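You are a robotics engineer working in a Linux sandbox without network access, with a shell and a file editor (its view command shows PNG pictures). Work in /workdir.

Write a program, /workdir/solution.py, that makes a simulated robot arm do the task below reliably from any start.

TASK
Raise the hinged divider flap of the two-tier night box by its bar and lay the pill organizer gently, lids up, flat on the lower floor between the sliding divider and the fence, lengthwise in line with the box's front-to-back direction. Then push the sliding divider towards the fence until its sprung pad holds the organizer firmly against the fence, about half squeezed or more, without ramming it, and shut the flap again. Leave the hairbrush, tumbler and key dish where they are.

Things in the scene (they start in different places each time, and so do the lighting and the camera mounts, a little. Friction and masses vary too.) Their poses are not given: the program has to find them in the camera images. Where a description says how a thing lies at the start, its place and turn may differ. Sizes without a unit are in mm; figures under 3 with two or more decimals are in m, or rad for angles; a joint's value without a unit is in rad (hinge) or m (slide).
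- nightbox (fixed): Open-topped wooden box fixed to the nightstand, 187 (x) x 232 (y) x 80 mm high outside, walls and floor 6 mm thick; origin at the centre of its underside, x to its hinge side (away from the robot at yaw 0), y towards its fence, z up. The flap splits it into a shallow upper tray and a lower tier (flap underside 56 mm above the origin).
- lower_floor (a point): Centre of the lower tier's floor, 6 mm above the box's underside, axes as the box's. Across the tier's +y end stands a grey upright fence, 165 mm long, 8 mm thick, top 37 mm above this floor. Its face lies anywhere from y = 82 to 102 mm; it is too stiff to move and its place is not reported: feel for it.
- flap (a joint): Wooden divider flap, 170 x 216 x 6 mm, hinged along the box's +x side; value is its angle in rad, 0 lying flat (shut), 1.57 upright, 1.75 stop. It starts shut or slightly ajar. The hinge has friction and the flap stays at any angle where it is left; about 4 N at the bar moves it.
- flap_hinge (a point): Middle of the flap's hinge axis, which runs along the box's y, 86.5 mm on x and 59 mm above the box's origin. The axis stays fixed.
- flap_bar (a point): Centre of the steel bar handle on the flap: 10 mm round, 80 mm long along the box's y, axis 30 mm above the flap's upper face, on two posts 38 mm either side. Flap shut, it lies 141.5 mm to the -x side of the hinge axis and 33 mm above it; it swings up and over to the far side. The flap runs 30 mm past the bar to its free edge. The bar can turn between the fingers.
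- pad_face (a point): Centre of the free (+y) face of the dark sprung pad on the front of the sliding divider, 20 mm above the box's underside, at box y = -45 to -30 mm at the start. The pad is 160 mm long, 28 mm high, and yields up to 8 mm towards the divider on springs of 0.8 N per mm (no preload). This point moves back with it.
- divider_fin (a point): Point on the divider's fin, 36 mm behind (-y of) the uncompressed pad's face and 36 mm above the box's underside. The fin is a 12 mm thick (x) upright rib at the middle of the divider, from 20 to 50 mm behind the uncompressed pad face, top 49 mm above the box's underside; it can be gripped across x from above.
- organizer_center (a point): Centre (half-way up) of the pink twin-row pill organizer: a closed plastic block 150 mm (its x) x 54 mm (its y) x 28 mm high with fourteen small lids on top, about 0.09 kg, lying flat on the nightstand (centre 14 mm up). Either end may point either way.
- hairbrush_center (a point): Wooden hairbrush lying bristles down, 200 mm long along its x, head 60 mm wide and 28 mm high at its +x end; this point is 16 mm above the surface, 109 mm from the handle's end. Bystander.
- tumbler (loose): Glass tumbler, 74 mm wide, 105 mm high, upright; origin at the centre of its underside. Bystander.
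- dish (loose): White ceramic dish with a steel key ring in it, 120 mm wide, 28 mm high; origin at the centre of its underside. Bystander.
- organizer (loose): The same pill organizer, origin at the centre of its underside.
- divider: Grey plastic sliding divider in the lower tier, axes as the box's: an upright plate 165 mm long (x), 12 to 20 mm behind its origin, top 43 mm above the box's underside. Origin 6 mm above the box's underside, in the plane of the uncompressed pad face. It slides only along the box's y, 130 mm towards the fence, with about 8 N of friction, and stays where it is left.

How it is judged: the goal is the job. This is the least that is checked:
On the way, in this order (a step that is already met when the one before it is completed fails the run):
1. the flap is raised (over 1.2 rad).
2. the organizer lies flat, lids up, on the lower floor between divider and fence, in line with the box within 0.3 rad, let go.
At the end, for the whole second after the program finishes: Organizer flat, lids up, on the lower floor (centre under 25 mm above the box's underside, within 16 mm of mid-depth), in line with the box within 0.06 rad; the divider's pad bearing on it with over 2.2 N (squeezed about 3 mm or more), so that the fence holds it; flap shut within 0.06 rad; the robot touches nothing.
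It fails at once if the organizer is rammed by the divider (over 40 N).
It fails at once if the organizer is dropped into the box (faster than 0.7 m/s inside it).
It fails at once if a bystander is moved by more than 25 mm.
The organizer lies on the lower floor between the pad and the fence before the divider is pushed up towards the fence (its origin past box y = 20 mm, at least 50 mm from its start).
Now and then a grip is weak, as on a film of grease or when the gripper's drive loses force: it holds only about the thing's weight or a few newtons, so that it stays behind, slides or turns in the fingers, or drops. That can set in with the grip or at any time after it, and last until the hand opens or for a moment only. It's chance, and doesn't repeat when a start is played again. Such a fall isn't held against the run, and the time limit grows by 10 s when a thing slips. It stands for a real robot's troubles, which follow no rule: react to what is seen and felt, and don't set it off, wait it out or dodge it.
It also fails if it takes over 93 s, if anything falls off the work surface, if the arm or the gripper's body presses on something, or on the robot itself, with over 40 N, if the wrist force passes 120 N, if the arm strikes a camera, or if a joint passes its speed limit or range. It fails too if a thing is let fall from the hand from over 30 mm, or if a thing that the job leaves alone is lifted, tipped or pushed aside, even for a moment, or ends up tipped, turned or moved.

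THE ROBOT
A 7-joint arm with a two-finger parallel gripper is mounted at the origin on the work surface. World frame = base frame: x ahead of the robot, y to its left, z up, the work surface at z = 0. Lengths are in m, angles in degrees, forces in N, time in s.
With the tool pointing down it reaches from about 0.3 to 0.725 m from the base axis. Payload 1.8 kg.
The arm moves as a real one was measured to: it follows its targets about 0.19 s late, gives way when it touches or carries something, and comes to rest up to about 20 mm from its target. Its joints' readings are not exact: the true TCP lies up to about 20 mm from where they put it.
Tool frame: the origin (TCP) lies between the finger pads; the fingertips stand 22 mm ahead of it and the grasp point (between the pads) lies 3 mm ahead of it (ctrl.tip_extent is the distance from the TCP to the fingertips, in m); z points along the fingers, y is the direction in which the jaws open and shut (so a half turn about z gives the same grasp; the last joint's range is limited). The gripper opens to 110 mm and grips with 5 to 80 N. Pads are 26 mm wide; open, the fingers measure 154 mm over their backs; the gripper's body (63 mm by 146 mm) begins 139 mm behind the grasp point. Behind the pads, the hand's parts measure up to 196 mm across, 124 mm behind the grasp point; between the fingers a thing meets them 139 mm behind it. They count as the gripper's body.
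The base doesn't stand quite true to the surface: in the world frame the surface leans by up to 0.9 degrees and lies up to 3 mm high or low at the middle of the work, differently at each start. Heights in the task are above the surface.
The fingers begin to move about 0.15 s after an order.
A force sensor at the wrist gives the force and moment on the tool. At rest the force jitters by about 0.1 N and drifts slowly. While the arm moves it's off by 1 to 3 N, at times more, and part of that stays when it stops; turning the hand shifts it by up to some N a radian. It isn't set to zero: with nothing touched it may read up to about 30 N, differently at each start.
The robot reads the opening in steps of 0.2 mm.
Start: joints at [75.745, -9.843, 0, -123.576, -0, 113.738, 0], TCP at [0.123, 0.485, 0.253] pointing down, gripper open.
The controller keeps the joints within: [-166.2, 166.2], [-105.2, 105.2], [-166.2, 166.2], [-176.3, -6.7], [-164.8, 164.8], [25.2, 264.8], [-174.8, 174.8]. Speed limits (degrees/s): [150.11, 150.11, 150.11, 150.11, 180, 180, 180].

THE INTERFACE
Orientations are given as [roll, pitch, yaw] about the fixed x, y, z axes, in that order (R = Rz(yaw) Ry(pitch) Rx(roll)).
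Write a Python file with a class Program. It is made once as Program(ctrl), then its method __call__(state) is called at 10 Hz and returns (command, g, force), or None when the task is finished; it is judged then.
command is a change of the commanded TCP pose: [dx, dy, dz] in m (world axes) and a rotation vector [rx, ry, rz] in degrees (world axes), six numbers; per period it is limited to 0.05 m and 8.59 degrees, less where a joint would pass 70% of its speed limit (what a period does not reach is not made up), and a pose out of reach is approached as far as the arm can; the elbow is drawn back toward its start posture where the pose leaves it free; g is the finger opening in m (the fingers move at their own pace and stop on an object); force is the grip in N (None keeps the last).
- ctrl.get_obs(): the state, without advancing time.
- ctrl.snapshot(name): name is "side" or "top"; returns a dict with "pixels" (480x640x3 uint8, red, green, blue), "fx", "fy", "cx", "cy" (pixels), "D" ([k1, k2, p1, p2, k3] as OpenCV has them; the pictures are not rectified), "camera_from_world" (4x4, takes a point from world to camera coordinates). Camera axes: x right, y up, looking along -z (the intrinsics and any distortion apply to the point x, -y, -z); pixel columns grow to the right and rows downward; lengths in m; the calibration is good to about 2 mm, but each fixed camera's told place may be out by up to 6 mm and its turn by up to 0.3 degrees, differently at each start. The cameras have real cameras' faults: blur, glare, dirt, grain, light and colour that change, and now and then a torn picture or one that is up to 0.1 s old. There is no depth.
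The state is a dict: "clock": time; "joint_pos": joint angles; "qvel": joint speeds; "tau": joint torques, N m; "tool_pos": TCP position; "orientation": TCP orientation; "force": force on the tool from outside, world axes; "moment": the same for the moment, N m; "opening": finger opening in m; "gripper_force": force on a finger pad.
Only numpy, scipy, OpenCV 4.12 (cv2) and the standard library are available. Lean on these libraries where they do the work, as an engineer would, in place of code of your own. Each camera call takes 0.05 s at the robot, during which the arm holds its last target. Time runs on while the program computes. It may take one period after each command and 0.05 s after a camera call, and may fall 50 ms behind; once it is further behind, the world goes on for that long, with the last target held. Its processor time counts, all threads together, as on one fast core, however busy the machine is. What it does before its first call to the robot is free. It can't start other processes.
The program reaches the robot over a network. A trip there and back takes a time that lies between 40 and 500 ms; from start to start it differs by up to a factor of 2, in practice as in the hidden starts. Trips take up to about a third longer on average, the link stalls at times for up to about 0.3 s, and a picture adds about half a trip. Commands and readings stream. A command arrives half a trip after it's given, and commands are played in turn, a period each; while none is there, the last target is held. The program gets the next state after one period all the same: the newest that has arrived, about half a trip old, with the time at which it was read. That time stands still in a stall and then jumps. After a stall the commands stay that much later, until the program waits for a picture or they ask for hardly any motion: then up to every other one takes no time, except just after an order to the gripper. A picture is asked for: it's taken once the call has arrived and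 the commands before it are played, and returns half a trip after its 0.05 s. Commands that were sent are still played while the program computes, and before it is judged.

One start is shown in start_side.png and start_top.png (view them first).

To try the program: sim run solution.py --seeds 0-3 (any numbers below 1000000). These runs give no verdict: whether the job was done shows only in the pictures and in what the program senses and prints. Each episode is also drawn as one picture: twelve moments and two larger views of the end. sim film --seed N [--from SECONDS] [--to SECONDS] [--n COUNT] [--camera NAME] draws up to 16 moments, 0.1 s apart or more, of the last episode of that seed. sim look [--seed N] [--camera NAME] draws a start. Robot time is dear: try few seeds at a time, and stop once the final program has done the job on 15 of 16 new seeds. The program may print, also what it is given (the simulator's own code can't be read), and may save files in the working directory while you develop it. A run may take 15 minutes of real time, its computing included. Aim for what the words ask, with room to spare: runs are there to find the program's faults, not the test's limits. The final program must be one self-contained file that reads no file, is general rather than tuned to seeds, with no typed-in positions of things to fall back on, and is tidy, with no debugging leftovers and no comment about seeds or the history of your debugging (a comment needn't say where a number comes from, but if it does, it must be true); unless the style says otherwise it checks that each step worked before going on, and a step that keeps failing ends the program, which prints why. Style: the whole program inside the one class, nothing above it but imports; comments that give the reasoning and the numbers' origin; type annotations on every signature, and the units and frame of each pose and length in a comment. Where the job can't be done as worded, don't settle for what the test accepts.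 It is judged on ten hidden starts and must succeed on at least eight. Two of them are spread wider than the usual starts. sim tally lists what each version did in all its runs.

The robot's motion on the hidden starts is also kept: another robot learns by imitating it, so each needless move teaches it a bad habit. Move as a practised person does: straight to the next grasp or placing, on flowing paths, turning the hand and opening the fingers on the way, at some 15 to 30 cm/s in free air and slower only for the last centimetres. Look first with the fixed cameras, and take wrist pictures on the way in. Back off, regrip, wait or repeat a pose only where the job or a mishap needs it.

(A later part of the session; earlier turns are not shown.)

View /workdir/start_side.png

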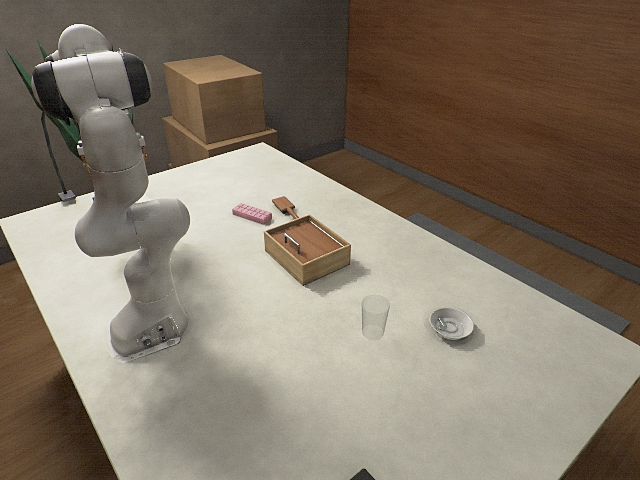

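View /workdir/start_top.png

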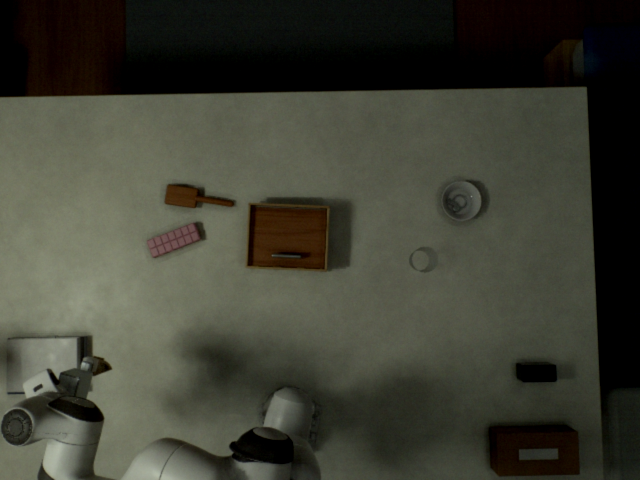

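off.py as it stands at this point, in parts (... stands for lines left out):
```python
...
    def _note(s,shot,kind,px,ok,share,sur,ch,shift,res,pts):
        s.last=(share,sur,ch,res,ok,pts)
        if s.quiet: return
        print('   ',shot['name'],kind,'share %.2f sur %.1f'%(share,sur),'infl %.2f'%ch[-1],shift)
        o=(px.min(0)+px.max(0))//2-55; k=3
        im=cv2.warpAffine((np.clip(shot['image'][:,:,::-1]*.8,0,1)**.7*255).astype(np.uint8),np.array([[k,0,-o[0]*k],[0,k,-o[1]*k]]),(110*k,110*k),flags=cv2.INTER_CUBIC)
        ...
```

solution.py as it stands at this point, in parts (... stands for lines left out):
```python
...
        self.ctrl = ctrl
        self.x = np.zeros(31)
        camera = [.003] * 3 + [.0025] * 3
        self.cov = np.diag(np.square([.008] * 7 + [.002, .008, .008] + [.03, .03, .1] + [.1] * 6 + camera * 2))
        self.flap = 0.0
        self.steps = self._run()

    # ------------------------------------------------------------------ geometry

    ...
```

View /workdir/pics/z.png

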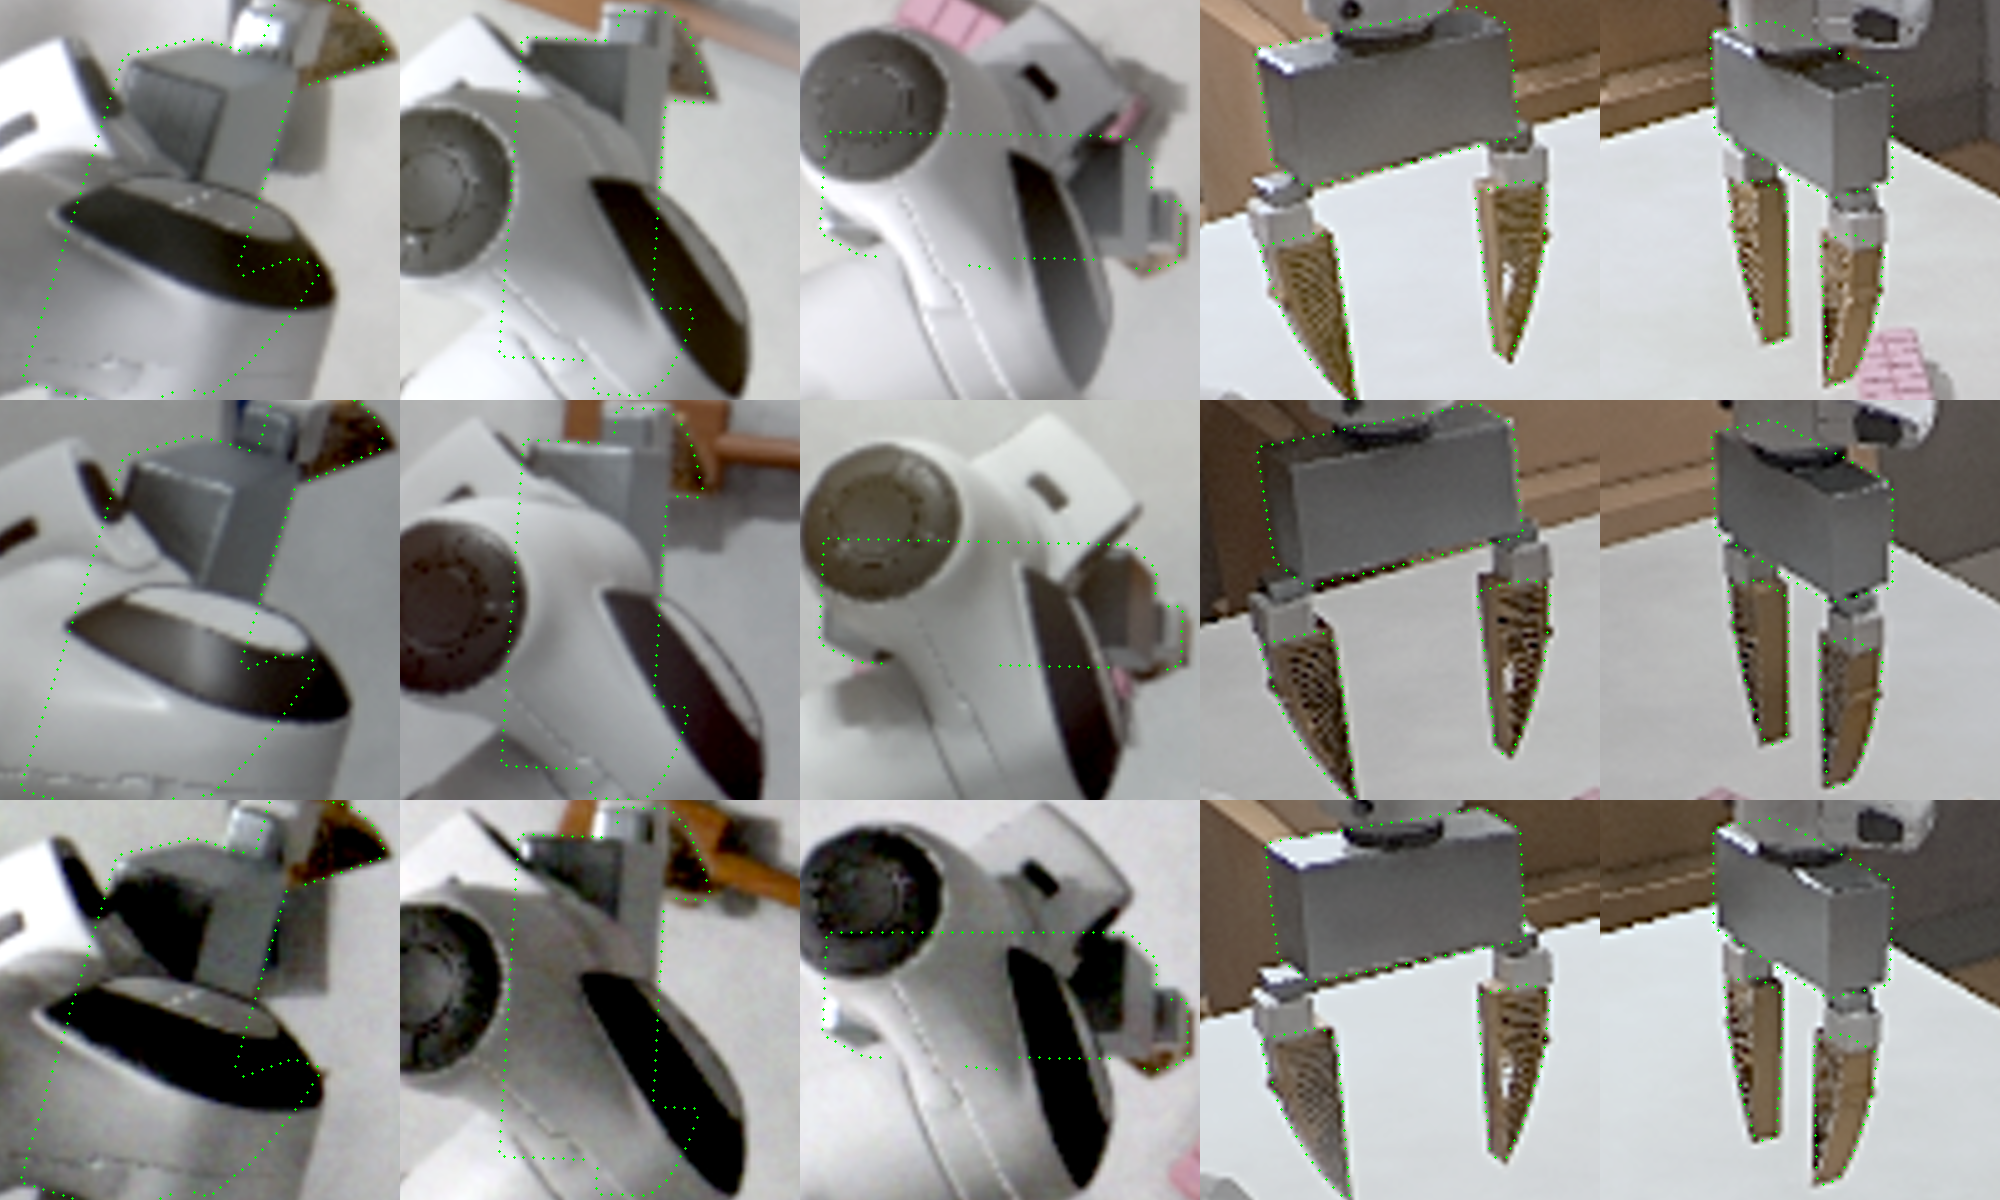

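```bash
cd /workdir; python3 - <<'E'
s=open('solution.py').read()
s=s.replace("[.008] * 7","[.008, .012, .008, .012, .015, .015, .012]")
s=s.replace('''        self.steps = self._run()
''','''        self.opening, self.grip = .11, 40.0
        self.slack, self.lead = np.zeros(7), np.zeros(6)
        self.forces: deque = deque(maxlen=3)
        self.clock = -1.0
        self.steps = self._run()

    def __call__(self, state: dict) -> Optional[tuple[np.ndarray, float, float]]:
        self.state, self.fresh, self.clock = state, state["clock"] > self.clock, state["clock"]
        self.forces.append(state["force"])
        try:
            return next(self.steps, None)
        except self.Failed as reason:
            print(f"Stopped: {reason}")
            return None
''')
s+='''
    def _find_flap(self, top: dict, side: dict, low: float, high: float) -> None:
        box = self._box(self.x)
        hand = [self._apply(self._hand(self.x), solid) for solid in self._hand_solids()]
        leaf = self._cuboid((.17, .216, .006), (-.0865, 0, 0))
        bar = self._cuboid((.008, .08, .008), self.BAR)
        angles = np.arange(low, high, .02)
        scores = np.zeros(len(angles))
        image = self._tint(side, "any")
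        for k, angle in enumerate(angles):
            frame = box @ self._flap_frame(angle)
            points, normals = self._outline(side, frame, [bar if angle < .4 else leaf], hand)
            pixels = self._project(side, self._apply(frame, points))
            scores[k] = np.sqrt(self._contrast(image, pixels[None], normals)).mean()
        self.scores = scores
        self.flap = float(angles[scores.argmax()])

    # ------------------------------------------------------------------ motion

    def _at(self, x: float, y: float, z: float, pitch: float = 0, yaw: float = 0) -> np.ndarray:
        return self._pose(self._box(self.x) @ self._frame([x, y, z, 0, pitch, yaw]))

    def _in_box(self, frame: Optional[np.ndarray] = None) -> np.ndarray:
        return self._pose(np.linalg.inv(self._box(self.x)) @ (self._hand(self.x) if frame is None else frame))

    def _tare(self) -> None:
        self.zero = np.mean(self.forces, axis=0)

    def _force(self) -> np.ndarray:
        return (self.state["force"] - self.zero) @ self._box(self.x)[:3, :3]

    def _rebase(self) -> None:
        self.expected = self._pose(self._hand(self.x))
        self.planned = deque([self.expected] * 2, maxlen=2)

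    def _twist(self, start: np.ndarray, end: np.ndarray) -> np.ndarray:
        turn = Rotation.from_euler("xyz", end[3:]) * Rotation.from_euler("xyz", start[3:]).inv()
        return np.r_[end[:3] - start[:3], turn.as_rotvec()]

    def _order(self, pose: np.ndarray, soft: Sequence = ()) -> tuple[np.ndarray, float, float]:
        links = self._links(self.x)
        axes = links[:, :3, 2]
        jacobian = np.c_[np.cross(axes, links[-1, :3, 3] - links[:, :3, 3]), axes].T
        step = self._twist(self.planned[-1], pose)
        self.slack = np.clip(self.slack + 3 * np.linalg.pinv(jacobian) @ step, -self.DEAD_BAND, self.DEAD_BAND)
        lead, self.lead = self.lead, jacobian @ self.slack

        before, self.expected = self.expected, (self.expected + self.planned[0]) / 2
        self.planned.append(pose)
        pace = self._twist(before, self.expected)
        error = self._twist(self._pose(self._hand(self.x)), self.expected)
        for part, slow, most in ((slice(0, 3), .002, .008), (slice(3, 6), .01, .03)):
            error[part] -= pace[part] * (error[part] @ pace[part]) / (pace[part] @ pace[part] + slow ** 2)
            error[part] = np.clip(error[part], -most, most)
        trim = .2 * error
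        for direction in soft:
            axis = self._box(self.x)[:3, :3] @ direction
            trim[:3] += axis * (np.clip(.00015 * (self._force() @ direction), -.002, .002) - trim[:3] @ axis)
        command = step + self.lead - lead + trim * self.fresh
        return np.r_[command[:3], np.degrees(command[3:])], self.opening, self.grip

    def _path(self, legs: Sequence[tuple[np.ndarray, float]], radius: float = .05) -> np.ndarray:
        scale = np.array([1, 1, 1, .16, .16, .16])
        corners = [self.planned[-1]] + [pose for pose, _ in legs]
        lengths = np.linalg.norm(np.diff(corners, axis=0) * scale, axis=1) + 1e-9
        cuts = np.r_[0, np.minimum(radius, .5 * np.minimum(lengths[:-1], lengths[1:])), 0]
        t = np.linspace(0, 1, 21)[1:, None]
        poses, speeds = [corners[0]], [0.0]
        for k, (corner, speed) in enumerate(legs):
            entry = corner + (corners[k] - corner) * cuts[k + 1] / lengths[k]
            poses.extend(poses[-1] + t * (entry - poses[-1]))
            speeds.extend([speed] * len(t))
            if k + 1 < len(legs):
                leave = corner + (corners[k + 2] - corner) * cuts[k + 1] / lengths[k + 1]
                poses.extend((1 - t) ** 2 * entry + 2 * t * (1 - t) * corner + t ** 2 * leave)
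                speeds.extend(np.linspace(speed, legs[k + 1][1], len(t)))
        gaps = np.linalg.norm(np.diff(poses, axis=0) * scale, axis=1) + 1e-9
        speeds[-1] = 0.0
        for k in range(len(gaps)):
            speeds[k + 1] = min(speeds[k + 1], np.sqrt(speeds[k] ** 2 + 1.2 * gaps[k]))
        for k in reversed(range(len(gaps))):
            speeds[k] = min(speeds[k], np.sqrt(speeds[k + 1] ** 2 + 1.2 * gaps[k]))
        times = np.r_[0, np.cumsum(2 * gaps / np.add(speeds[:-1], speeds[1:]))]
        ticks = np.linspace(0, times[-1], int(times[-1] / self.PERIOD) + 2)[1:]
        return np.transpose([np.interp(ticks, times, column) for column in np.transpose(poses)])

    def _move(self, *legs: tuple[np.ndarray, float], stop: Callable[[], bool] = bool,
              soft: Callable[[], Sequence] = tuple) -> Generator:
        for pose in self._path(legs):
            if stop():
                return False
            yield self._order(pose, soft())
        for _ in range(8):
            if stop():
                return False
            near = np.linalg.norm(self._hand(self.x)[:3, 3] - pose[:3]) < .002
            if (near or len(soft())) and np.linalg.norm(self.expected[:3] - pose[:3]) < .004:
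                break
            yield self._order(pose, soft())
        return True

    def _hold(self, periods: int, soft: Sequence = ()) -> Generator:
        for _ in range(periods):
            yield self._order(self.planned[-1], soft)

    def _close(self, width: float, grip: float, soft: Sequence = ()) -> Generator:
        self.opening, self.grip = max(width - .012, 0), grip
        for k in range(15):
            before = self.state["opening"]
            yield from self._hold(1, soft)
            if k > 2 and self.fresh and abs(before - self.state["opening"]) < .0005 and before < width + .007:
                break
        self.gripped = self.state["opening"]
        return abs(self.gripped - width) < .007

    def _slipped(self) -> bool:
        return self.state["opening"] < self.gripped - .006

    def _release(self, opening: float, soft: Sequence = ()) -> Generator:
        self.opening = opening
        for _ in range(12):
            yield from self._hold(1, soft)
            if self.state["opening"] > opening - .004:
                break
        self._rebase()

    def _look(self, find: Callable[[dict, dict], bool]) -> Generator:
        for _ in range(3):
            top, side = self._shoot("top"), self._shoot("side")
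            self.state = self.ctrl.get_obs()
            found = find(top, side)
            self._rebase()
            if found:
                return True
            yield from self._hold(1)
        return False

    # ------------------------------------------------------------------ the job

    def _bar_pose(self, angle: float, above: float = 0) -> np.ndarray:
        x, y, z = self._apply(self._flap_frame(angle), self.BAR)
        lean = np.clip((np.hypot(*self._at(x, y, z)[:2]) - .66) / .5, 0, .15)
        return self._at(x - above * lean, y, z + .003 + above, pitch=-lean)

    def _flap_by_hand(self) -> float:
        x, _, z = self._in_box()[:3] - self.HINGE - (0, 0, .003)
        return np.arctan2(z, -x) - np.arctan2(self.BAR[2], -self.BAR[0])

    def _off_arc(self) -> list[np.ndarray]:
        radial = self._flap_frame(self._flap_by_hand())[:3, :3] @ self.BAR
        return [radial / np.linalg.norm(radial), np.array([0, 1, 0])]

    def _bumped(self) -> bool:
        return self._force()[2] > 6

    def _swing(self, goal: float) -> Generator:
        self._tare()
        yield from self._move((self._bar_pose(self.flap, .025), .1), (self._bar_pose(self.flap), .08), stop=self._bumped)
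        self._tare()
        ok = yield from self._close(.082, 40, [(0, 1, 0)])
        print("bar", ok, self.gripped, self._in_box(), self._force())
        legs = [(self._bar_pose(a), .15) for a in np.linspace(self.flap, max(goal, .06), 16)[1:]]
        if goal == 0:
            legs.append((self._bar_pose(-.08), .025))
        yield from self._move(*legs, soft=self._off_arc, stop=lambda: self._slipped() or goal == 0 and self._flap_by_hand() < .1 and self._force()[2] > 9)
        self.flap = self._flap_by_hand()
        print("swung", self.flap, self._slipped(), self._in_box(), self._force())
        yield from self._release(.105, np.eye(3))

    def _run(self) -> Generator:
        def survey(top: dict, side: dict) -> bool:
            if not (self._find_box(top, side) and self._find_organizer(top, side)):
                return False
            self._find_cap(top)
            self._find_flap(top, side, 0, .3)
            return True
        yield from self._look(survey)
        print("flap", self.flap, self.scores)
        self.opening = .105
        yield from self._move((self._bar_pose(self.flap, .06), .28))
        print((yield from self._look(self._find_hand)))
        yield from self._swing(self.OPEN)
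        here = self._in_box()
        ox, oy, _, _, _, yaw = self._in_box(self._lying(self.x))
        yaw = (yaw + np.pi / 2) % np.pi - np.pi / 2
        yield from self._move((self._at(here[0] - .005, here[1], .28, here[4]), .2), (self._at((ox + here[0]) / 2, min(oy, .21), .27, 0, yaw / 2), .28), (self._at(ox, oy, .08, 0, yaw), .28))
        self.opening = .076
        print((yield from self._look(self._find_hand)))
        ox, oy = self._in_box(self._lying(self.x))[:2]
        self._tare()
        yield from self._move((self._at(ox, oy, .06, 0, yaw), .1), (self._at(ox, oy, .027, 0, yaw), .08), stop=self._bumped)
        print("org", (yield from self._close(.054, 40)), self.gripped, self._in_box(), ox, oy, self._force())
        self._assume(self.ORGANIZER, (0, 0, .014 - self._in_box()[2], 0, 0, 0), (.01, .0005, .005, .01, .1, .01))
        yield from self._move((self._at(ox, oy, .14, 0, yaw), .25), (self._at(-.015, .15, .14), .25), (self._at(-.003, .03, .125), .25))
        def held(top: dict, side: dict) -> bool:
            self._find_hand(top, side)
            covers = [self._apply(self._hand(self.x), s) for s in self._hand_solids()]
            return self._sight(side, self._held, [self._cuboid(self.ORGANIZER_SIZE)], "pink", 5, covers)
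        print((yield from self._look(held)), self.x[self.ORGANIZER])
        x = -.001 - self.x[self.ORGANIZER][0]
        self._tare()
        yield from self._move((self._at(x, .03, .11), .1), (self._at(x, .03, .045), .12), (self._at(x, .03, .015), .025), stop=lambda: self._force()[2] > 3.5)
        print("laid", self._in_box(), self._in_box(self._held(self.x)), self._force())
        yield from self._release(.068, [(0, 0, 1)])
        yield from self._move((self._at(x, .03, .125), .2))
        self.opening = .036
        yield from self._move((self._at(0, -.082, .125, 0, -np.pi / 2), .25))
        yield from self._look(self._find_hand)
        self._tare()
        yield from self._move((self._at(0, -.082, .045, 0, -np.pi / 2), .1), stop=self._bumped)
        self._tare()
        print("fin", (yield from self._close(.012, 50, [(1, 0, 0)])), self.gripped, self._in_box(), self._force())
        yield from self._move((self._at(0, -.03, .045, 0, -np.pi / 2), .06), (self._at(0, .035, .045, 0, -np.pi / 2), .02), soft=lambda: [(1, 0, 0), (0, 0, 1)], stop=lambda: self._force()[1] < -19)
        print("pushed", self._in_box(), self._force())
        yield from self._release(.036, np.eye(3))
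        y = self._in_box()[1]
        yield from self._move((self._at(0, y, .13, 0, -np.pi / 2), .2))
        self.opening = .105
        yield from self._move((self._at(0, 0, .28), .25), (self._bar_pose(self.flap, .08), .25))
        yield from self._look(self._find_hand)
        yield from self._swing(0)
        yield from self._move((self._bar_pose(0, .06), .2))
'''
open('solution.py','w').write(s)
E
cat > devtail.py <<'E'

import pickle
np.set_printoptions(precision=4,suppress=True,linewidth=200)
Base=Program
class Rec:
    def __init__(s,c,pics): s.c=c; s.pics=pics; s.tip_extent=c.tip_extent
    def get_obs(s): return s.c.get_obs()
    def snapshot(s,n):
        r=s.c.snapshot(n); s.pics.append((n,r,s.c.get_obs())); return r
class Program(Base):
    def __init__(s,c):
        s.log=[];s.pics=[];s.notes=[];Base.__init__(s,Rec(c,s.pics))
    def _note(s,shot,kind,px,ok,share,sur,ch,shift,res,pts):
        x=s.x; a=s._in_box(); s.x=x+ch[:len(x)]; b=s._in_box(); s.x=x
        print('   t=%.1f'%s.state['clock'],shot['name'],kind,'share %.2f sur %.1f'%(share,sur),shift,((b-a)*1e3).round(1)[:3]); s.notes.append((len(s.pics),shot['name'],px,ok))
    def __call__(s,st):
        r=Base.__call__(s,st)
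        if r is not None and hasattr(s,'fault'): r=s.fault(r)
        if hasattr(s,'planned'):
            g=s.steps;nm=[]
            while g is not None: nm.append(g.__name__); g=g.gi_yieldfrom
            s.log.append(dict(st=st,hand=s._in_box(),ref=s._in_box(s._frame(s.planned[-1])),exp=s._in_box(s._frame(s.expected)),F=s._force() if hasattr(s,'zero') else np.zeros(3),nm='/'.join(nm[1:]),cmd=r))
        if r is None or st['clock']>88:
            s.ctrl.snapshot('top');s.ctrl.snapshot('side')
            f='/workdir/data/r_%d.pkl'%int(abs(s.pics[0][1]['camera_from_world'][0][3])*1e8)
            pickle.dump(dict(log=s.log,pics=s.pics,x=s.x,cov=s.cov,notes=s.notes),open(f,'wb')); print(s.x[:13]);print(f); return None
        return r
E
cat > go.sh <<'E'
cat solution.py devtail.py $2 > dev.py; sim run dev.py --seeds $1 > run.log; cat run.log
awk '/^seed [0-9]+:/{s=$2+0} /r_.*pkl/{system("cp "$1" data/run"s".pkl; rm -f "$1)}' run.log
E
cat > tr.py <<'E'
import pickle,sys,numpy as np
d=pickle.load(open(f'data/run{sys.argv[1]}.pkl','rb'));a,b,k=map(float,sys.argv[2:5])
f=lambda v,w=5,p=0:' '.join('%*.*f'%(w,p,x) for x in v)
for l in [l for l in d['log'] if a<=l['st']['clock']<=b][::int(k)]:
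    print('%5.2f'%l['st']['clock'],f(l['hand'][:3]*1e3,6,1),'|',f((l['hand']-l['exp'])*1e3,3),'|',f(l['F'],5,1),'| %.1f %.0f'%(l['st']['opening']*1e3,l['st']['gripper_force']),l['nm'])
E
bash go.sh 0; python3 tr.py 0 0 99 2
```

```text
seed 0: ran (43.73 s, 0.08 s of it while the program computed)
  peaks (forces smoothed over 0.04 s; joint_speed as a share of its limit): {'wrist_N': 25.68, 'joint_speed': 0.45}
  printed:
       t=0.2 top wood share 1.00 sur 0.7 [-1  0] [ 2.8 -1.   0.5]
       t=0.2 side wood share 1.00 sur 0.8 [-1  1] [ 1.   0.9 -1.7]
       t=0.2 top pink share 0.87 sur 0.2 [-2  0] [-0.3 -0.2  0.1]
       t=0.2 side pink share 1.00 sur 1.2 [0 0] [-0.2  0.7 -0.3]
       t=0.2 top dark share 0.65 sur 2.2 [-2 -2] [1.3 3.7 0.4]
    flap 0.02 [0.4922 0.5347 0.5128 0.4059 0.3108 0.3899 0.3286 0.2082 0.2168 0.2009 0.2076 0.1938 0.1947 0.2354 0.2417]
       t=4.4 top dark share 1.00 sur 0.6 [0 1] [-1.3 -0.2  0.6]
       t=4.4 side any share 0.77 sur 11.0 [-4  4] [-14.7  -0.4 -12.3]
    True
    bar True 0.07992 [-0.0542 -0.002   0.0973  0.0013 -0.0091  0.0024] [-2.1181 -2.6478  0.8398]
    swung 1.6530350600832007 False [ 0.1332 -0.0039  0.2071  0.0045 -0.0127 -0.0126] [-2.4585  0.0678  2.6388]
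       t=12.8 top dark share 0.93 sur 0.5 [ 0 -1] [ 0.8 -1.1  0.9]
       t=12.8 side any share 0.86 sur 5.3 [ 0 -1] [-0.1  1.2  2.8]
    True
    org True 0.051840000000000004 [ 0.0455  0.4611  0.0235 -0.002   0.0052  1.3107] 0.04441498978654734 0.46221415758459833 [-0.0627 -0.6905  0.749 ]
       t=18.1 top dark share 1.00 sur 10.5 [-1  1] [ 0.   0.6 -0.4]
       t=18.1 side any share 0.63 sur 0.9 [0 1] [-0.8 -0.2  0.2]
       t=18.1 side pink share 1.00 sur 1.1 [ 0 -1] [0. 0. 0.]
    True [ 0.0006  0.     -0.0079 -0.0006 -0.0115  0.0003]
    laid [-0.0011  0.0336  0.0278  0.0004  0.0025  0.0066] [-0.0005  0.0336  0.0198 -0.0002 -0.009   0.0069] [-0.4517 -0.1432  5.869 ]
       t=24.1 top dark share 0.97 sur 4.4 [ 1 -1] [-0.  -0.4  0.2]
       t=24.1 side any share 0.62 sur 5.4 [1 0] [0.8 0.3 0.5]
    fin True 0.009600000000000001 [-0.0007 -0.082   0.0433  0.0002  0.0008 -1.571 ] [-0.9254  0.1285  0.7511]
    pushed [-0.0002 -0.002   0.0439  0.005  -0.0174 -1.5736] [ -1.9551 -20.5316   0.1308]
       t=35.4 top dark share 1.00 sur 0.2 [0 0] [ 0.1  0.  -0. ]
       t=35.4 side any share 0.61 sur 8.1 [-1 -1] [-1.3  0.2  0.9]
    bar True 0.08016 [ 0.1308 -0.0027  0.1958 -0.0066 -0.0012 -0.0084] [-0.051  -1.3843 -2.8455]
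    swung 0.035660006997409066 False [-0.0447 -0.0013  0.0976  0.0063  0.0035  0.0073] [ 3.9944 -0.8747  5.1571]
    [-0.0046  0.0119  0.0021 -0.0039  0.0127 -0.0188  0.0206  0.0006  0.0046  0.0012  0.4949 -0.1296 -0.2445]
    /workdir/data/r_9529624.pkl
seed 0 drawn, picture: /workdir/pics/film_16_0.png
1 run
 0.00 -504.1  508.4  250.1 |   0   0   0  -0   0   0 |   0.0   0.0   0.0 | 110.4 0 _move
 0.49 -503.5  508.2  249.8 |  -3   3   0   0   1  10 |   0.0   0.0   0.0 | 109.9 0 _move
 0.69 -491.2  500.9  245.4 |  -1   8  -2   3  11   9 |   0.0   0.0   0.0 | 105.1 0 _move
 0.89 -473.2  483.9  241.5 |  -2  13  -2   6  17  16 |   0.0   0.0   0.0 | 105.1 0 _move
 1.09 -443.6  451.2  237.7 |  -3  14   1   2  20  18 |   0.0   0.0   0.0 | 104.9 0 _move
 1.29 -408.7  408.4  233.8 |  -1   9   3  -1  16  16 |   0.0   0.0   0.0 | 105.1 0 _move
 1.49 -376.6  364.6  227.9 |  -3   4   5  -2  10  15 |   0.0   0.0   0.0 | 105.1 0 _move
 1.69 -345.1  322.3  219.7 |  -6   0   3  -2   3  16 |   0.0   0.0   0.0 | 105.1 0 _move
 1.89 -312.8  280.9  210.6 |  -8  -2   1  -2   0  17 |   0.0   0.0   0.0 | 105.1 0 _move
 2.09 -279.9  240.5  201.8 |  -9  -4  -0  -2   1  13 |   0.0   0.0   0.0 | 105.1 0 _move
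 2.29 -245.2  205.2  195.2 |  -9  -1   0   2 -11   4 |   0.0   0.0   0.0 | 105.1 0 _move
 2.49 -211.3  170.8  190.3 |  -9   4   2  10 -29  -5 |   0.0   0.0   0.0 | 105.1 0 _move
 2.69 -179.7  135.3  180.1 | -12   7  -1  12 -28 -13 |   0.0   0.0   0.0 | 105.1 0 _move
 2.89 -141.5   99.6  177.6 |  -8  10   4   6 -29 -19 |   0.0   0.0   0.0 | 105.1 0 _move
 3.08 -106.2   59.8  172.9 |  -6   8   6 -14 -22 -15 |   0.0   0.0   0.0 | 105.1 0 _move
 3.29  -77.7   24.1  165.0 |  -1  -2   2 -26  -6 -32 |   0.0   0.0   0.0 | 105.1 0 _move
 3.49  -63.0    9.1  158.1 |  -1   1  -1 -19  10 -38 |   0.0   0.0   0.0 | 105.1 0 _move
 3.69  -53.7   -1.0  154.1 |   2  -3  -4 -12  17 -47 |   0.0   0.0   0.0 | 105.1 0 _move
 3.89  -52.0   -2.8  153.8 |   3  -3  -4  -8  16 -43 |   0.0   0.0   0.0 | 105.1 0 _move
 4.09  -50.9   -1.9  155.1 |   4  -2  -3  -6  12 -32 |   0.0   0.0   0.0 | 105.1 0 _move
 4.53  -65.7   -1.8  145.0 |   0  -0   0  -0  -0   1 |   0.1  -0.0  -0.3 | 105.1 0 _swing/_move
 4.72  -66.7   -0.4  143.5 |  -3   1   3   2   8  12 |   0.5  -0.4   0.6 | 105.1 0 _swing/_move
 4.92  -66.3    5.0  131.3 |  -8   6   3   8  10  30 |   0.2   0.3   0.6 | 104.9 0 _swing/_move
 5.12  -63.5    5.8  114.5 |  -8   6   0   7   5  32 |  -1.0  -0.5  -0.7 | 104.9 0 _swing/_move
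 5.33  -61.4    2.7  100.3 |  -7   3  -2   2   2  23 |  -0.0  -0.0  -1.4 | 104.9 0 _swing/_move
 5.53  -59.7   -0.1   94.1 |  -5  -0  -5  -1   2  14 |   0.3  -0.6  -0.1 | 104.9 0 _swing/_move
 5.72  -58.8   -1.0   94.0 |  -4  -1  -4  -1  -1   9 |   0.6  -0.5   0.2 | 104.9 0 _swing/_move
 5.92  -58.3   -0.8   94.4 |  -4  -1  -3   1  -2   5 |   0.4  -0.1   0.1 | 104.9 0 _swing/_move
 6.12  -56.3   -0.2   96.0 |  -2  -0  -2   2  -6   3 |  -0.2   0.2  -0.3 | 104.9 0 _swing/_close/_hold
 6.33  -54.2   -2.3   97.5 |   0  -2  -0  -3  -9   3 |  -1.7   4.5   2.4 | 79.9 42 _swing/_close/_hold
 6.53  -54.2   -2.0   97.3 |   0  -2  -1   1  -9   3 |  -2.0  -1.4   1.1 | 79.9 40 _swing/_move
 6.72  -53.5   -2.0   99.2 |  -1  -2  -5  -1  -5   4 |  -3.0  -0.8  -4.1 | 79.9 40 _swing/_move
 6.92  -49.4   -2.1  112.9 |  -5  -2 -11  -3  14   5 |  -6.5  -1.0  -3.6 | 79.9 40 _swing/_move
 7.12  -39.5   -2.2  135.9 | -10  -2 -11  -5  27   6 |  -6.2  -1.6  -2.4 | 79.9 40 _swing/_move
 7.33  -24.0   -2.3  159.8 | -13  -2  -8  -4  18   2 |  -4.3  -2.0  -3.5 | 79.9 40 _swing/_move
 7.53   -3.7   -2.6  180.6 | -16  -3  -5  -2   5  -2 |  -5.6  -1.4  -2.1 | 79.9 40 _swing/_move
 7.72   19.7   -3.0  196.6 | -19  -3  -1   1  -0  -6 |  -7.3  -0.7  -0.6 | 80.2 40 _swing/_move
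 7.92   47.1   -3.3  208.1 | -20  -3   4   4  -6  -8 |  -6.8   0.3   2.7 | 80.2 40 _swing/_move
 8.12   78.1   -3.6  213.9 | -18  -4   9   5 -13 -11 |  -6.0  -0.3   3.5 | 80.2 40 _swing/_move
 8.32  108.8   -3.9  212.8 | -12  -4  11   6 -17 -13 |  -3.1  -0.7   4.7 | 79.9 40 _swing/_move
 8.53  129.5   -4.0  208.3 |  -2  -4   9   5 -17 -13 |  -2.7   1.4   3.4 | 79.9 40 _swing/_move
 8.72  134.0   -3.9  206.9 |   0  -4   8   5  -7 -13 |  -2.8   0.7   2.6 | 79.9 40 _swing/_release/_hold
 8.93  136.0   -4.2  206.7 |   1  -4   8   6  -4  -8 |  -0.1  -0.3   0.5 | 100.3 0 _swing/_release/_hold
 9.12  139.0   -4.6  205.8 |   1  -0  -0   1  -0   2 |  -0.2  -0.3   0.2 | 104.9 0 _move
 9.32  142.7   -3.9  209.8 |   5   1  -3   2  -9   4 |   0.1   0.2  -1.1 | 104.9 0 _move
 9.53  147.6   -3.2  231.0 |  12   1  -6   1 -17   7 |   0.2  -0.1  -1.5 | 104.9 0 _move
 9.72  143.2   10.7  267.2 |  13  -2   1   5 -14  -2 |   0.4  -1.6   0.5 | 104.9 0 _move
 9.93  134.6   52.6  284.6 |  12   0  11  11 -18  -7 |  -0.2  -0.4   0.2 | 104.9 0 _move
10.12  122.8  106.0  279.3 |  10   7   5  14  -7  -4 |   0.4   0.9  -1.1 | 104.9 0 _move
10.32  106.2  155.6  270.8 |   3   8  -2  17   9  -2 |   0.9  -0.1  -0.5 | 104.9 0 _move
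10.53   88.7  201.7  263.0 |  -5   6  -1  19  18   1 |   0.3  -0.5   1.6 | 104.9 0 _move
10.72   72.6  244.5  242.7 | -13   4  -0  15  20   5 |   0.7  -0.2   1.0 | 104.9 0 _move
10.92   63.9  282.5  212.9 | -14  -0  -1   7  14  -0 |   1.1  -0.4  -0.1 | 104.9 0 _move
11.12   57.2  322.3  177.1 | -13  -2  -6   0   8   4 |  -0.8  -0.7   0.2 | 105.1 0 _move
11.32   50.7  361.1  146.1 | -12  -5  -6  -8  -4   3 |  -1.9  -1.2  -0.5 | 105.1 0 _move
11.53   44.5  401.5  122.1 | -10  -5   0 -12 -14   5 |  -0.7  -0.3  -1.0 | 105.1 0 _move
11.72   38.5  438.0   97.7 | -10  -0  -0  -6 -15  14 |  -0.3   0.0   0.9 | 105.1 0 _move
11.93   38.2  460.8   80.8 |  -7   6  -5   1 -19  22 |   0.1   0.3  -0.1 | 104.9 0 _move
12.12   45.5  468.9   75.0 |   1   9  -6  -4 -25  25 |   0.0   0.4  -0.3 | 104.9 0 _move
12.32   52.1  468.4   75.5 |   8   7  -5 -13 -21  22 |  -0.7   0.9  -0.0 | 105.1 0 _move
12.53   53.1  466.1   77.3 |   9   4  -3 -17  -8  22 |  -0.6   0.9  -0.1 | 105.1 0 _move
12.95   51.9  463.4   81.8 |  -0  -0  -0   0   1  -1 |   0.2  -0.4   0.1 | 105.1 0 _move
13.15   48.7  462.4   78.5 |  -1  -1   3   8   5  -3 |   1.1  -0.2   0.8 | 82.1 0 _move
13.35   40.4  457.6   62.9 |  -6  -5   2  31  17 -13 |   0.8  -0.3   0.7 | 76.1 0 _move
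13.54   39.1  453.1   44.8 |  -6  -9  -1  33  25 -16 |  -0.2   0.3  -0.1 | 76.1 0 _move
13.75   41.4  453.3   27.6 |  -3  -9  -5  22  21 -15 |   0.1  -0.2   0.0 | 76.1 0 _move
13.95   43.2  455.6   23.7 |  -1  -7  -5  12  17 -11 |  -0.9  -0.7   0.8 | 76.1 0 _close/_hold
14.15   45.2  459.9   23.4 |   1  -2  -4   1   7  -7 |  -0.8   0.1   1.1 | 51.8 40 _close/_hold
14.35   45.8  461.8   23.6 |   1  -0  -4  -4   4  -5 |  -0.1  -0.7   0.4 | 51.8 40 _move
14.55   46.2  463.3   26.0 |   2   1  -8  -6   1  -5 |  -0.0  -0.6  -2.2 | 51.8 40 _move
14.75   51.9  470.7   49.1 |   7   9 -10 -15 -26 -12 |  -0.1  -0.7  -2.7 | 51.8 40 _move
14.95   54.7  471.6   96.1 |  11  13  -5 -16 -32  -4 |  -0.4   0.5  -1.1 | 51.8 40 _move
15.15   57.8  450.9  138.6 |  19  17   9 -19 -27  38 |  -0.7   1.4   0.7 | 51.8 40 _move
15.35   53.1  409.6  149.7 |  21  13  12 -19  -4  44 |   1.2  -0.7  -1.2 | 51.8 40 _move
15.55   39.0  362.9  143.0 |  15   6   4 -14  31  42 |   0.3  -1.6  -1.7 | 51.8 40 _move
15.75   27.0  322.0  138.2 |  10   5  -2 -15  38  40 |   2.0  -0.3  -1.1 | 51.8 40 _move
15.95   15.0  281.4  137.3 |   6   5  -3 -17  30  38 |   0.5   0.3  -1.3 | 51.8 40 _move
16.15    2.0  240.2  138.9 |   1   5  -1 -14  18  36 |   1.4  -0.1  -1.9 | 51.8 40 _move
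16.35  -10.8  200.1  140.7 |  -4   6   1  -5   9  30 |   0.7  -1.5  -0.9 | 51.8 40 _move
16.55  -19.5  157.9  140.6 |  -9   9   3   4   3  18 |  -0.7  -0.2  -1.0 | 51.8 40 _move
16.75  -20.2  111.3  137.3 | -11  10   4   2  -4  -2 |  -0.2  -0.5  -0.4 | 51.8 40 _move
16.95  -16.5   66.3  131.4 | -11   6   3   4  -8  -8 |   0.8  -2.4  -1.3 | 51.8 40 _move
17.15  -14.5   35.7  129.4 | -11  -3   3   5 -10  -7 |   0.1  -1.8  -0.4 | 51.8 40 _move
17.35  -14.2   29.1  128.4 | -11  -3   3   4  -9  -3 |   0.7  -1.4  -1.1 | 51.8 40 _move
17.55  -14.4   31.2  125.5 | -11   1   0   1  -6   3 |   0.4  -0.6  -1.7 | 51.8 40 _move
17.75  -13.2   31.9  123.3 | -10   2  -2  -2  -3   6 |  -0.1  -0.6  -1.2 | 51.8 40 _move
18.19   -5.4   29.3  122.9 |   1  -0  -0  -1  -0  -0 |   0.3  -0.6   0.4 | 51.8 40 _move
18.39   -4.9   29.8  119.8 |  -1  -0   3  -1   2  -4 |  -0.1  -0.3   1.4 | 51.8 40 _move
18.59   -2.6   31.1  105.4 |  -0   1   6   4   9  -9 |  -0.7  -0.0   1.8 | 51.8 40 _move
18.79   -1.6   30.3   78.7 |   0   0   1  -0  19  -8 |   0.8  -0.1   1.4 | 51.8 40 _move
18.99   -1.7   30.7   53.0 |  -0   1  -3  -3  18  -2 |   0.6  -1.1  -0.2 | 51.8 40 _move
19.19   -2.6   32.8   34.9 |  -1   3  -6  -4  14   5 |  -0.6  -0.2   0.4 | 51.8 40 _move
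19.39   -2.1   33.8   27.8 |  -1   4  -5  -2   6   7 |  -0.2  -0.3   3.4 | 51.8 40 _move
19.59   -0.3   33.4   27.7 |   1   3   1   2  -1   6 |  -1.1   0.6   7.8 | 51.8 40 _release/_hold
19.79    0.8   32.5   27.0 |   0   0   0   0   0   0 |  -1.3   0.6   7.8 | 65.8 3 _move
19.99    1.3   32.7   27.3 |   1   0  -1   1  -2  -0 |  -0.4   0.7   3.9 | 67.9 1 _move
20.18    3.7   30.7   31.3 |   3  -1 -10   3 -10  -5 |   0.2  -0.7   0.7 | 67.9 0 _move
20.39   10.3   31.2   55.9 |  10  -0 -14   8 -24  -1 |   0.5   0.3   1.1 | 67.9 0 _move
20.59   12.6   33.5   96.3 |  14   3  -4  14 -26  11 |   1.7  -0.1   1.3 | 67.9 0 _move
20.79    8.5   33.5  124.9 |  10   3   7  15 -23  16 |   0.3  -0.9   2.7 | 67.9 0 _move
20.99    3.3   32.4  130.9 |   5   2   8  10 -13  13 |   0.3  -0.7   2.1 | 67.9 0 _move
21.19   -0.3   31.4  129.9 |   1   1   5   4  -2   7 |   0.6  -0.2   2.0 | 67.9 0 _move
21.39   -1.6   30.5  129.5 |  -0   0   5   1   2   2 |   0.2  -0.1   1.8 | 67.9 0 _move
21.59   -1.7   29.9  129.5 |  -0  -0   5  -1   2  -1 |   0.5  -0.1   1.3 | 67.9 0 _move
21.79   -2.0   26.0  129.0 |  -0  -1   4  -2   3   7 |   0.2   0.9   2.1 | 43.4 0 _move
21.99   -3.3   15.9  126.9 |  -2  -2   2  -4   7  27 |   0.3  -0.4   2.3 | 36.0 0 _move
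22.19   -4.6    2.0  124.0 |  -3   0  -1  -8  12  39 |   0.3   0.7   0.7 | 36.0 0 _move
22.39   -6.0  -16.1  121.8 |  -5   1  -3 -13  13  35 |  -0.5   0.4   0.9 | 36.0 0 _move
22.59   -8.0  -35.6  119.5 |  -7   0  -5 -19  12  31 |  -1.1  -0.7   2.6 | 36.0 0 _move
22.78   -8.2  -54.3  116.9 |  -8   1  -8 -26   8  41 |  -0.4  -1.3   0.4 | 36.0 0 _move
22.99   -4.9  -73.1  118.1 |  -5  -3  -7 -22  -1  10 |  -1.5  -0.9   1.0 | 36.0 0 _move
23.19   -1.6  -83.3  121.3 |  -2  -5  -4 -14  -6  -7 |  -1.3  -1.0   1.2 | 36.0 0 _move
23.39    0.2  -86.9  123.3 |   0  -6  -2  -9  -7 -18 |  -0.2  -0.8   1.5 | 36.0 0 _move
23.59    0.5  -87.7  123.6 |   0  -6  -1  -8  -7 -17 |   0.3  -0.7   1.7 | 36.0 0 _move
23.79    0.7  -86.6  123.6 |   1  -5  -1  -8  -4 -15 |  -0.0  -0.7   1.7 | 36.0 0 _move
24.22    2.1  -82.9  124.3 |   0   0  -0   0   0   0 |   0.5   0.3   0.0 | 36.0 0 _move
24.42    1.5  -82.8  123.6 |  -0   0   6  -1   0  -1 |   0.5  -0.2   1.1 | 36.0 0 _move
24.62   -1.4  -81.5  110.8 |  -3   1   8  -4  -0  -1 |   0.5   0.6   0.8 | 36.0 0 _move
24.82   -3.1  -80.0   89.2 |  -4   3   5  -6  -2  -1 |  -0.4  -0.1  -0.7 | 36.0 0 _move
25.02   -3.0  -79.6   68.7 |  -3   3   3  -6  -2   0 |   0.1  -0.6  -0.2 | 36.0 0 _move
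25.22   -2.4  -79.4   51.2 |  -3   3   0  -4  -1   3 |   0.6  -0.3   0.3 | 36.0 0 _move
25.42   -1.9  -79.9   43.2 |  -2   2  -3  -5  -1   3 |   0.4   0.5  -0.4 | 36.0 0 _move
25.62   -1.2  -81.1   43.2 |  -1   1  -2  -2  -1   2 |   0.4   0.0   0.0 | 36.0 0 _move
25.82   -0.8  -82.0   43.3 |  -1   0  -2  -0  -0   1 |  -0.1  -0.1   0.1 | 36.0 0 _close/_hold
26.02   -0.7  -82.1   43.3 |  -1  -0  -2   0   0   0 |   0.0   0.0   0.2 | 35.5 0 _close/_hold
26.22   -0.7  -82.0   43.3 |  -1  -0  -2   0   1  -0 |  -0.9   0.1   0.8 | 9.6 50 _move
26.42   -0.7  -81.9   43.3 |  -1  -1  -2   0   1  -0 |  -1.4  -3.4   1.3 | 9.6 50 _move
26.62   -0.5  -81.6   43.4 |  -1 -10  -2   1   1   1 |  -2.6  -8.1  -2.5 | 9.6 50 _move
26.82   -0.3  -78.6   43.5 |  -0 -17  -2  -0  -3   8 |  -4.7  -9.0  -1.9 | 9.6 50 _move
26.92   -0.3  -74.3   43.5 |  -0 -24  -2  -1  -4   9 |  -4.3  -8.1  -2.1 | 9.6 50 _move
27.22   -0.3  -59.7   43.6 |  -0 -20  -1  -2  -3   9 |  -3.4  -7.4  -2.6 | 9.6 50 _move
27.41   -0.3  -57.0   43.6 |  -0 -26  -1  -2  -3   7 |  -2.8  -8.6  -2.2 | 9.6 50 _move
27.62   -0.2  -48.5   43.6 |  -0 -25  -1  -3  -3   7 |  -2.8  -8.0  -2.1 | 9.6 50 _move
27.82   -0.2  -38.8   43.7 |  -0 -22  -1  -2  -3   5 |  -2.3  -8.0  -1.9 | 9.6 50 _move
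28.02   -0.3  -30.7   43.7 |  -0 -19  -1   0  -4   4 |  -1.8  -8.1  -1.6 | 9.6 50 _move
28.21   -0.3  -23.4   43.7 |  -0 -17  -1   2  -3   2 |  -2.1  -7.9  -1.4 | 9.6 50 _move
28.42   -0.3  -15.8   43.8 |  -0 -13  -1   4  -3   1 |  -1.9  -8.6  -0.6 | 9.6 50 _move
28.42   -0.3  -15.8   43.8 |  -0 -17  -1   4  -3   1 |  -1.9  -8.6  -0.6 | 9.6 50 _move
28.82   -0.3   -7.1   43.8 |  -0 -13  -1   5  -6  -1 |  -0.9 -10.8  -1.1 | 9.6 50 _move
29.02   -0.3   -5.6   43.8 |  -0 -15  -1   5  -8  -1 |  -0.8 -11.9  -0.3 | 9.6 50 _move
29.22   -0.3   -3.9   43.8 |  -0 -17  -1   5 -10  -2 |  -1.0 -13.9  -0.8 | 9.6 50 _move
29.42   -0.2   -2.4   43.9 |  -0 -20  -1   5 -13  -2 |  -1.3 -16.3  -0.1 | 9.6 50 _move
29.62   -0.2   -2.1   43.9 |  -0 -23  -1   5 -16  -3 |  -2.1 -18.9  -0.1 | 9.6 50 _move
29.82   -0.2   -1.9   43.9 |  -0 -27  -1   5 -19  -3 |  -2.3 -21.5   0.5 | 9.6 50 _release/_hold
30.02   -0.2   -1.7   43.9 |  -0 -28  -1   5 -20  -3 |  -2.4 -24.7   0.5 | 9.6 50 _release/_hold
30.15   -0.2   -1.7   43.9 |  -0 -29  -1   5 -20  -4 |  -2.4 -25.2   0.7 | 9.6 50 _release/_hold
30.42   -3.4   10.6   44.1 |   0   0   0   0   0   0 |  -2.5 -17.3   0.8 | 35.8 9 _move
30.62   -3.6   10.5   44.0 |  -0  -0  -2  -0   4  -8 |  -1.3 -16.4  -0.7 | 36.0 8 _move
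30.82   -3.6   10.3   44.0 |  -1  -0 -16  -0   8  -9 |  -0.0 -15.7  -2.9 | 36.0 8 _move
31.02   -3.4   10.2   44.4 |  -2  -0 -45   1   8 -10 |  -0.3 -15.0  -8.6 | 36.0 8 _move
31.22   -1.8   10.3   57.7 |  -1  -0 -58  -5  11 -10 |  -0.2 -12.2  -8.2 | 36.0 6 _move
31.42   10.0   34.1  104.2 |  10  23 -22  15  44  -5 |   0.5  -0.5   0.7 | 36.0 0 _move
31.62   12.5   46.6  138.3 |  13  36   9  33  51  13 |  -0.2   0.4   1.8 | 36.0 0 _move
31.82   10.6   46.7  141.9 |  11  36  12  30  51  13 |   0.5   0.0   0.3 | 36.0 0 _move
32.02    7.8   46.7  141.1 |   8  36  11  22  51  13 |   0.2   0.5   0.3 | 36.0 0 _move
32.22    5.1   45.4  140.2 |   5  35   9  14  46   2 |   0.2   0.0  -0.3 | 36.0 0 _move
32.42    2.6   42.4  139.4 |   3  32   1   6  35 -61 |   0.0   0.3  -0.0 | 36.0 0 _move
32.61   -0.3   37.6  138.5 |  -0  29 -17  -3  18 -225 |   0.1  -0.5   0.2 | 85.0 0 _move
32.82   -3.8   30.6  141.2 |  -4  23 -37 -14   7 -345 |   0.4  -0.3  -0.4 | 104.6 0 _move
33.02   -4.1   23.0  160.9 |  -4  18 -42 -15   2 -375 |   0.2  -0.5  -1.3 | 104.9 0 _move
33.22   -4.1   15.9  188.5 |  -4  12 -39  -7  -6 -375 |   2.1   1.6  -0.4 | 105.1 0 _move
33.42   -4.2    9.2  214.4 |  -5   7 -38   1 -17 -367 |   0.1  -0.5  -0.0 | 105.1 0 _move
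33.62   -3.9    4.8  239.2 | -27   4 -32   4 -26 -299 |   1.1   2.1  -1.0 | 105.1 0 _move
33.82   -0.2   -1.7  262.7 | -64  -2 -15   4 -27 -118 |   1.6   0.5   0.9 | 105.1 0 _move
34.02   26.0   -3.1  277.9 | -76  -3  -2  19 -28 -20 |  -1.1  -0.2   2.7 | 104.9 0 _move
34.22   69.1   -0.8  279.4 | -54  -1  -1  25 -16   1 |   0.2   0.2  -0.6 | 104.9 0 _move
34.42  103.4    0.5  274.9 | -26   1  -5  22   4  12 |   0.8  -0.1  -0.0 | 104.9 0 _move
34.62  117.8    0.8  272.4 | -13   1  -8  18  20  17 |   0.8   0.5  -0.4 | 104.9 0 _move
34.82  120.8    2.8  274.0 | -10   3  -6  18  27  21 |   0.6   0.8   0.0 | 104.9 0 _move
35.48  128.5    5.4  283.3 |   0  -0   0  -1  -1   0 |  -0.0  -0.5  -0.1 | 104.9 0 _swing/_move
35.68  128.3    4.4  280.3 |  -0  -1   3  -3   5   3 |   0.2  -0.3   0.2 | 104.9 0 _swing/_move
35.88  129.6    0.3  268.5 |   0  -3   7 -12  13  -6 |   0.1  -0.5   0.8 | 104.9 0 _swing/_move
36.08  132.0   -3.1  251.3 |   2  -5   7 -18   9 -11 |  -0.3   0.2   0.7 | 105.1 0 _swing/_move
36.28  131.9   -3.9  231.4 |   1  -4   5 -16   6 -11 |  -0.1  -0.7  -0.1 | 105.1 0 _swing/_move
36.48  129.0   -3.1  209.4 |  -2  -3  -1 -14  11  -9 |   0.8  -0.1  -0.4 | 105.1 0 _swing/_move
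36.68  127.2   -1.6  195.2 |  -4  -2  -8 -13  12  -6 |   0.1  -0.3  -1.1 | 105.1 0 _swing/_move
36.88  128.4   -1.0  193.8 |  -3  -1  -7 -11   7  -5 |   0.0   0.1   0.2 | 105.1 0 _swing/_move
37.08  129.9   -1.3  194.2 |  -1  -1  -6 -10   3  -6 |   0.0  -0.4  -0.1 | 105.1 0 _swing/_move
37.28  130.5   -1.7  194.3 |  -1  -2  -6  -9   1  -6 |   0.1  -0.0  -0.0 | 105.1 0 _swing/_close/_hold
37.48  130.6   -1.7  194.9 |  -0  -2  -5  -8   0  -6 |   0.1  -0.3  -0.1 | 104.4 0 _swing/_close/_hold
37.68  130.8   -2.7  195.8 |  -0  -3  -5  -7  -1  -8 |  -0.1  -1.4  -2.8 | 80.2 40 _swing/_move
37.88  130.8   -2.8  196.0 |   1  -3  -5  -6  -2  -9 |   0.5  -0.5  -6.6 | 80.2 40 _swing/_move
38.08  127.9   -2.8  196.9 |  13  -3  -7  -5  -1  -8 |   1.9   0.4  -8.2 | 80.2 40 _swing/_move
38.28  111.6   -2.8  200.7 |  22  -3  -5  -2  -6  -9 |   2.5   1.3  -9.6 | 80.2 40 _swing/_move
38.48   86.0   -2.7  202.8 |  24  -3  -1   1 -15 -10 |   4.0   1.1  -6.8 | 80.2 40 _swing/_move
38.68   59.0   -2.5  200.1 |  25  -3   5   4 -24 -10 |   5.9   0.4  -4.6 | 80.2 40 _swing/_move
38.88   32.9   -2.3  192.2 |  25  -2  10   6 -28  -8 |   4.3  -0.8  -0.6 | 80.2 41 _swing/_move
39.08   10.6   -2.1  180.3 |  26  -2  17   8 -32  -5 |   4.1   0.4   3.1 | 80.4 46 _swing/_move
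39.28   -9.2   -1.9  163.7 |  24  -2  23   8 -30  -2 |   3.2  -0.9   5.5 | 80.4 51 _swing/_move
39.48  -27.8   -1.7  139.7 |  19  -2  23   8 -19   2 |   3.1  -1.1   4.5 | 80.4 53 _swing/_move
39.68  -39.6   -1.4  115.6 |  13  -1  15   7  -9   6 |   5.7  -0.6   3.3 | 80.6 52 _swing/_move
39.88  -42.6   -1.3  106.0 |  12  -1  13   7   1   7 |   5.0  -1.4   4.0 | 80.6 52 _swing/_move
40.08  -43.5   -1.3  102.8 |  13  -1  15   7   4   7 |   4.0  -1.7   4.4 | 80.6 52 _swing/_move
40.28  -44.7   -1.3   97.6 |  12  -1  13   6   4   7 |   4.0  -0.9   5.2 | 80.6 53 _swing/_release/_hold
40.48  -45.4   -1.2   94.0 |  12  -1  10   6   4   7 |   5.1  -1.0   4.1 | 81.1 33 _swing/_release/_hold
40.68  -56.7    0.8   84.0 |   0   0   0  -0   0   0 |   2.8  -0.8   4.8 | 104.4 4 _move
40.88  -56.1    1.0   84.4 |   1   0  -1   0  -1   1 |  -0.4   0.2   3.2 | 104.9 2 _move
41.08  -55.3    1.0   90.0 |   1   0 -10   2   2   3 |  -0.5   0.1  -1.0 | 104.9 0 _move
41.28  -49.9    1.1  117.7 |   6   1 -11   5   0   7 |   1.1   0.1  -1.1 | 104.9 0 _move
41.48  -47.5    1.5  150.4 |   8   1   3   8 -12   6 |   0.2   1.2   0.3 | 104.9 0 _move
41.68  -50.3    1.4  161.6 |   5   1   8   7 -15   3 |  -0.5   0.1   0.3 | 104.9 0 _move
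41.88  -52.8    0.8  161.1 |   2   1   7   4  -7   1 |  -0.3   0.2   0.1 | 104.9 0 _move
42.08  -54.6    0.2  160.0 |   0   0   5   1  -2  -1 |   0.4   0.2  -0.2 | 104.9 0 _move
```

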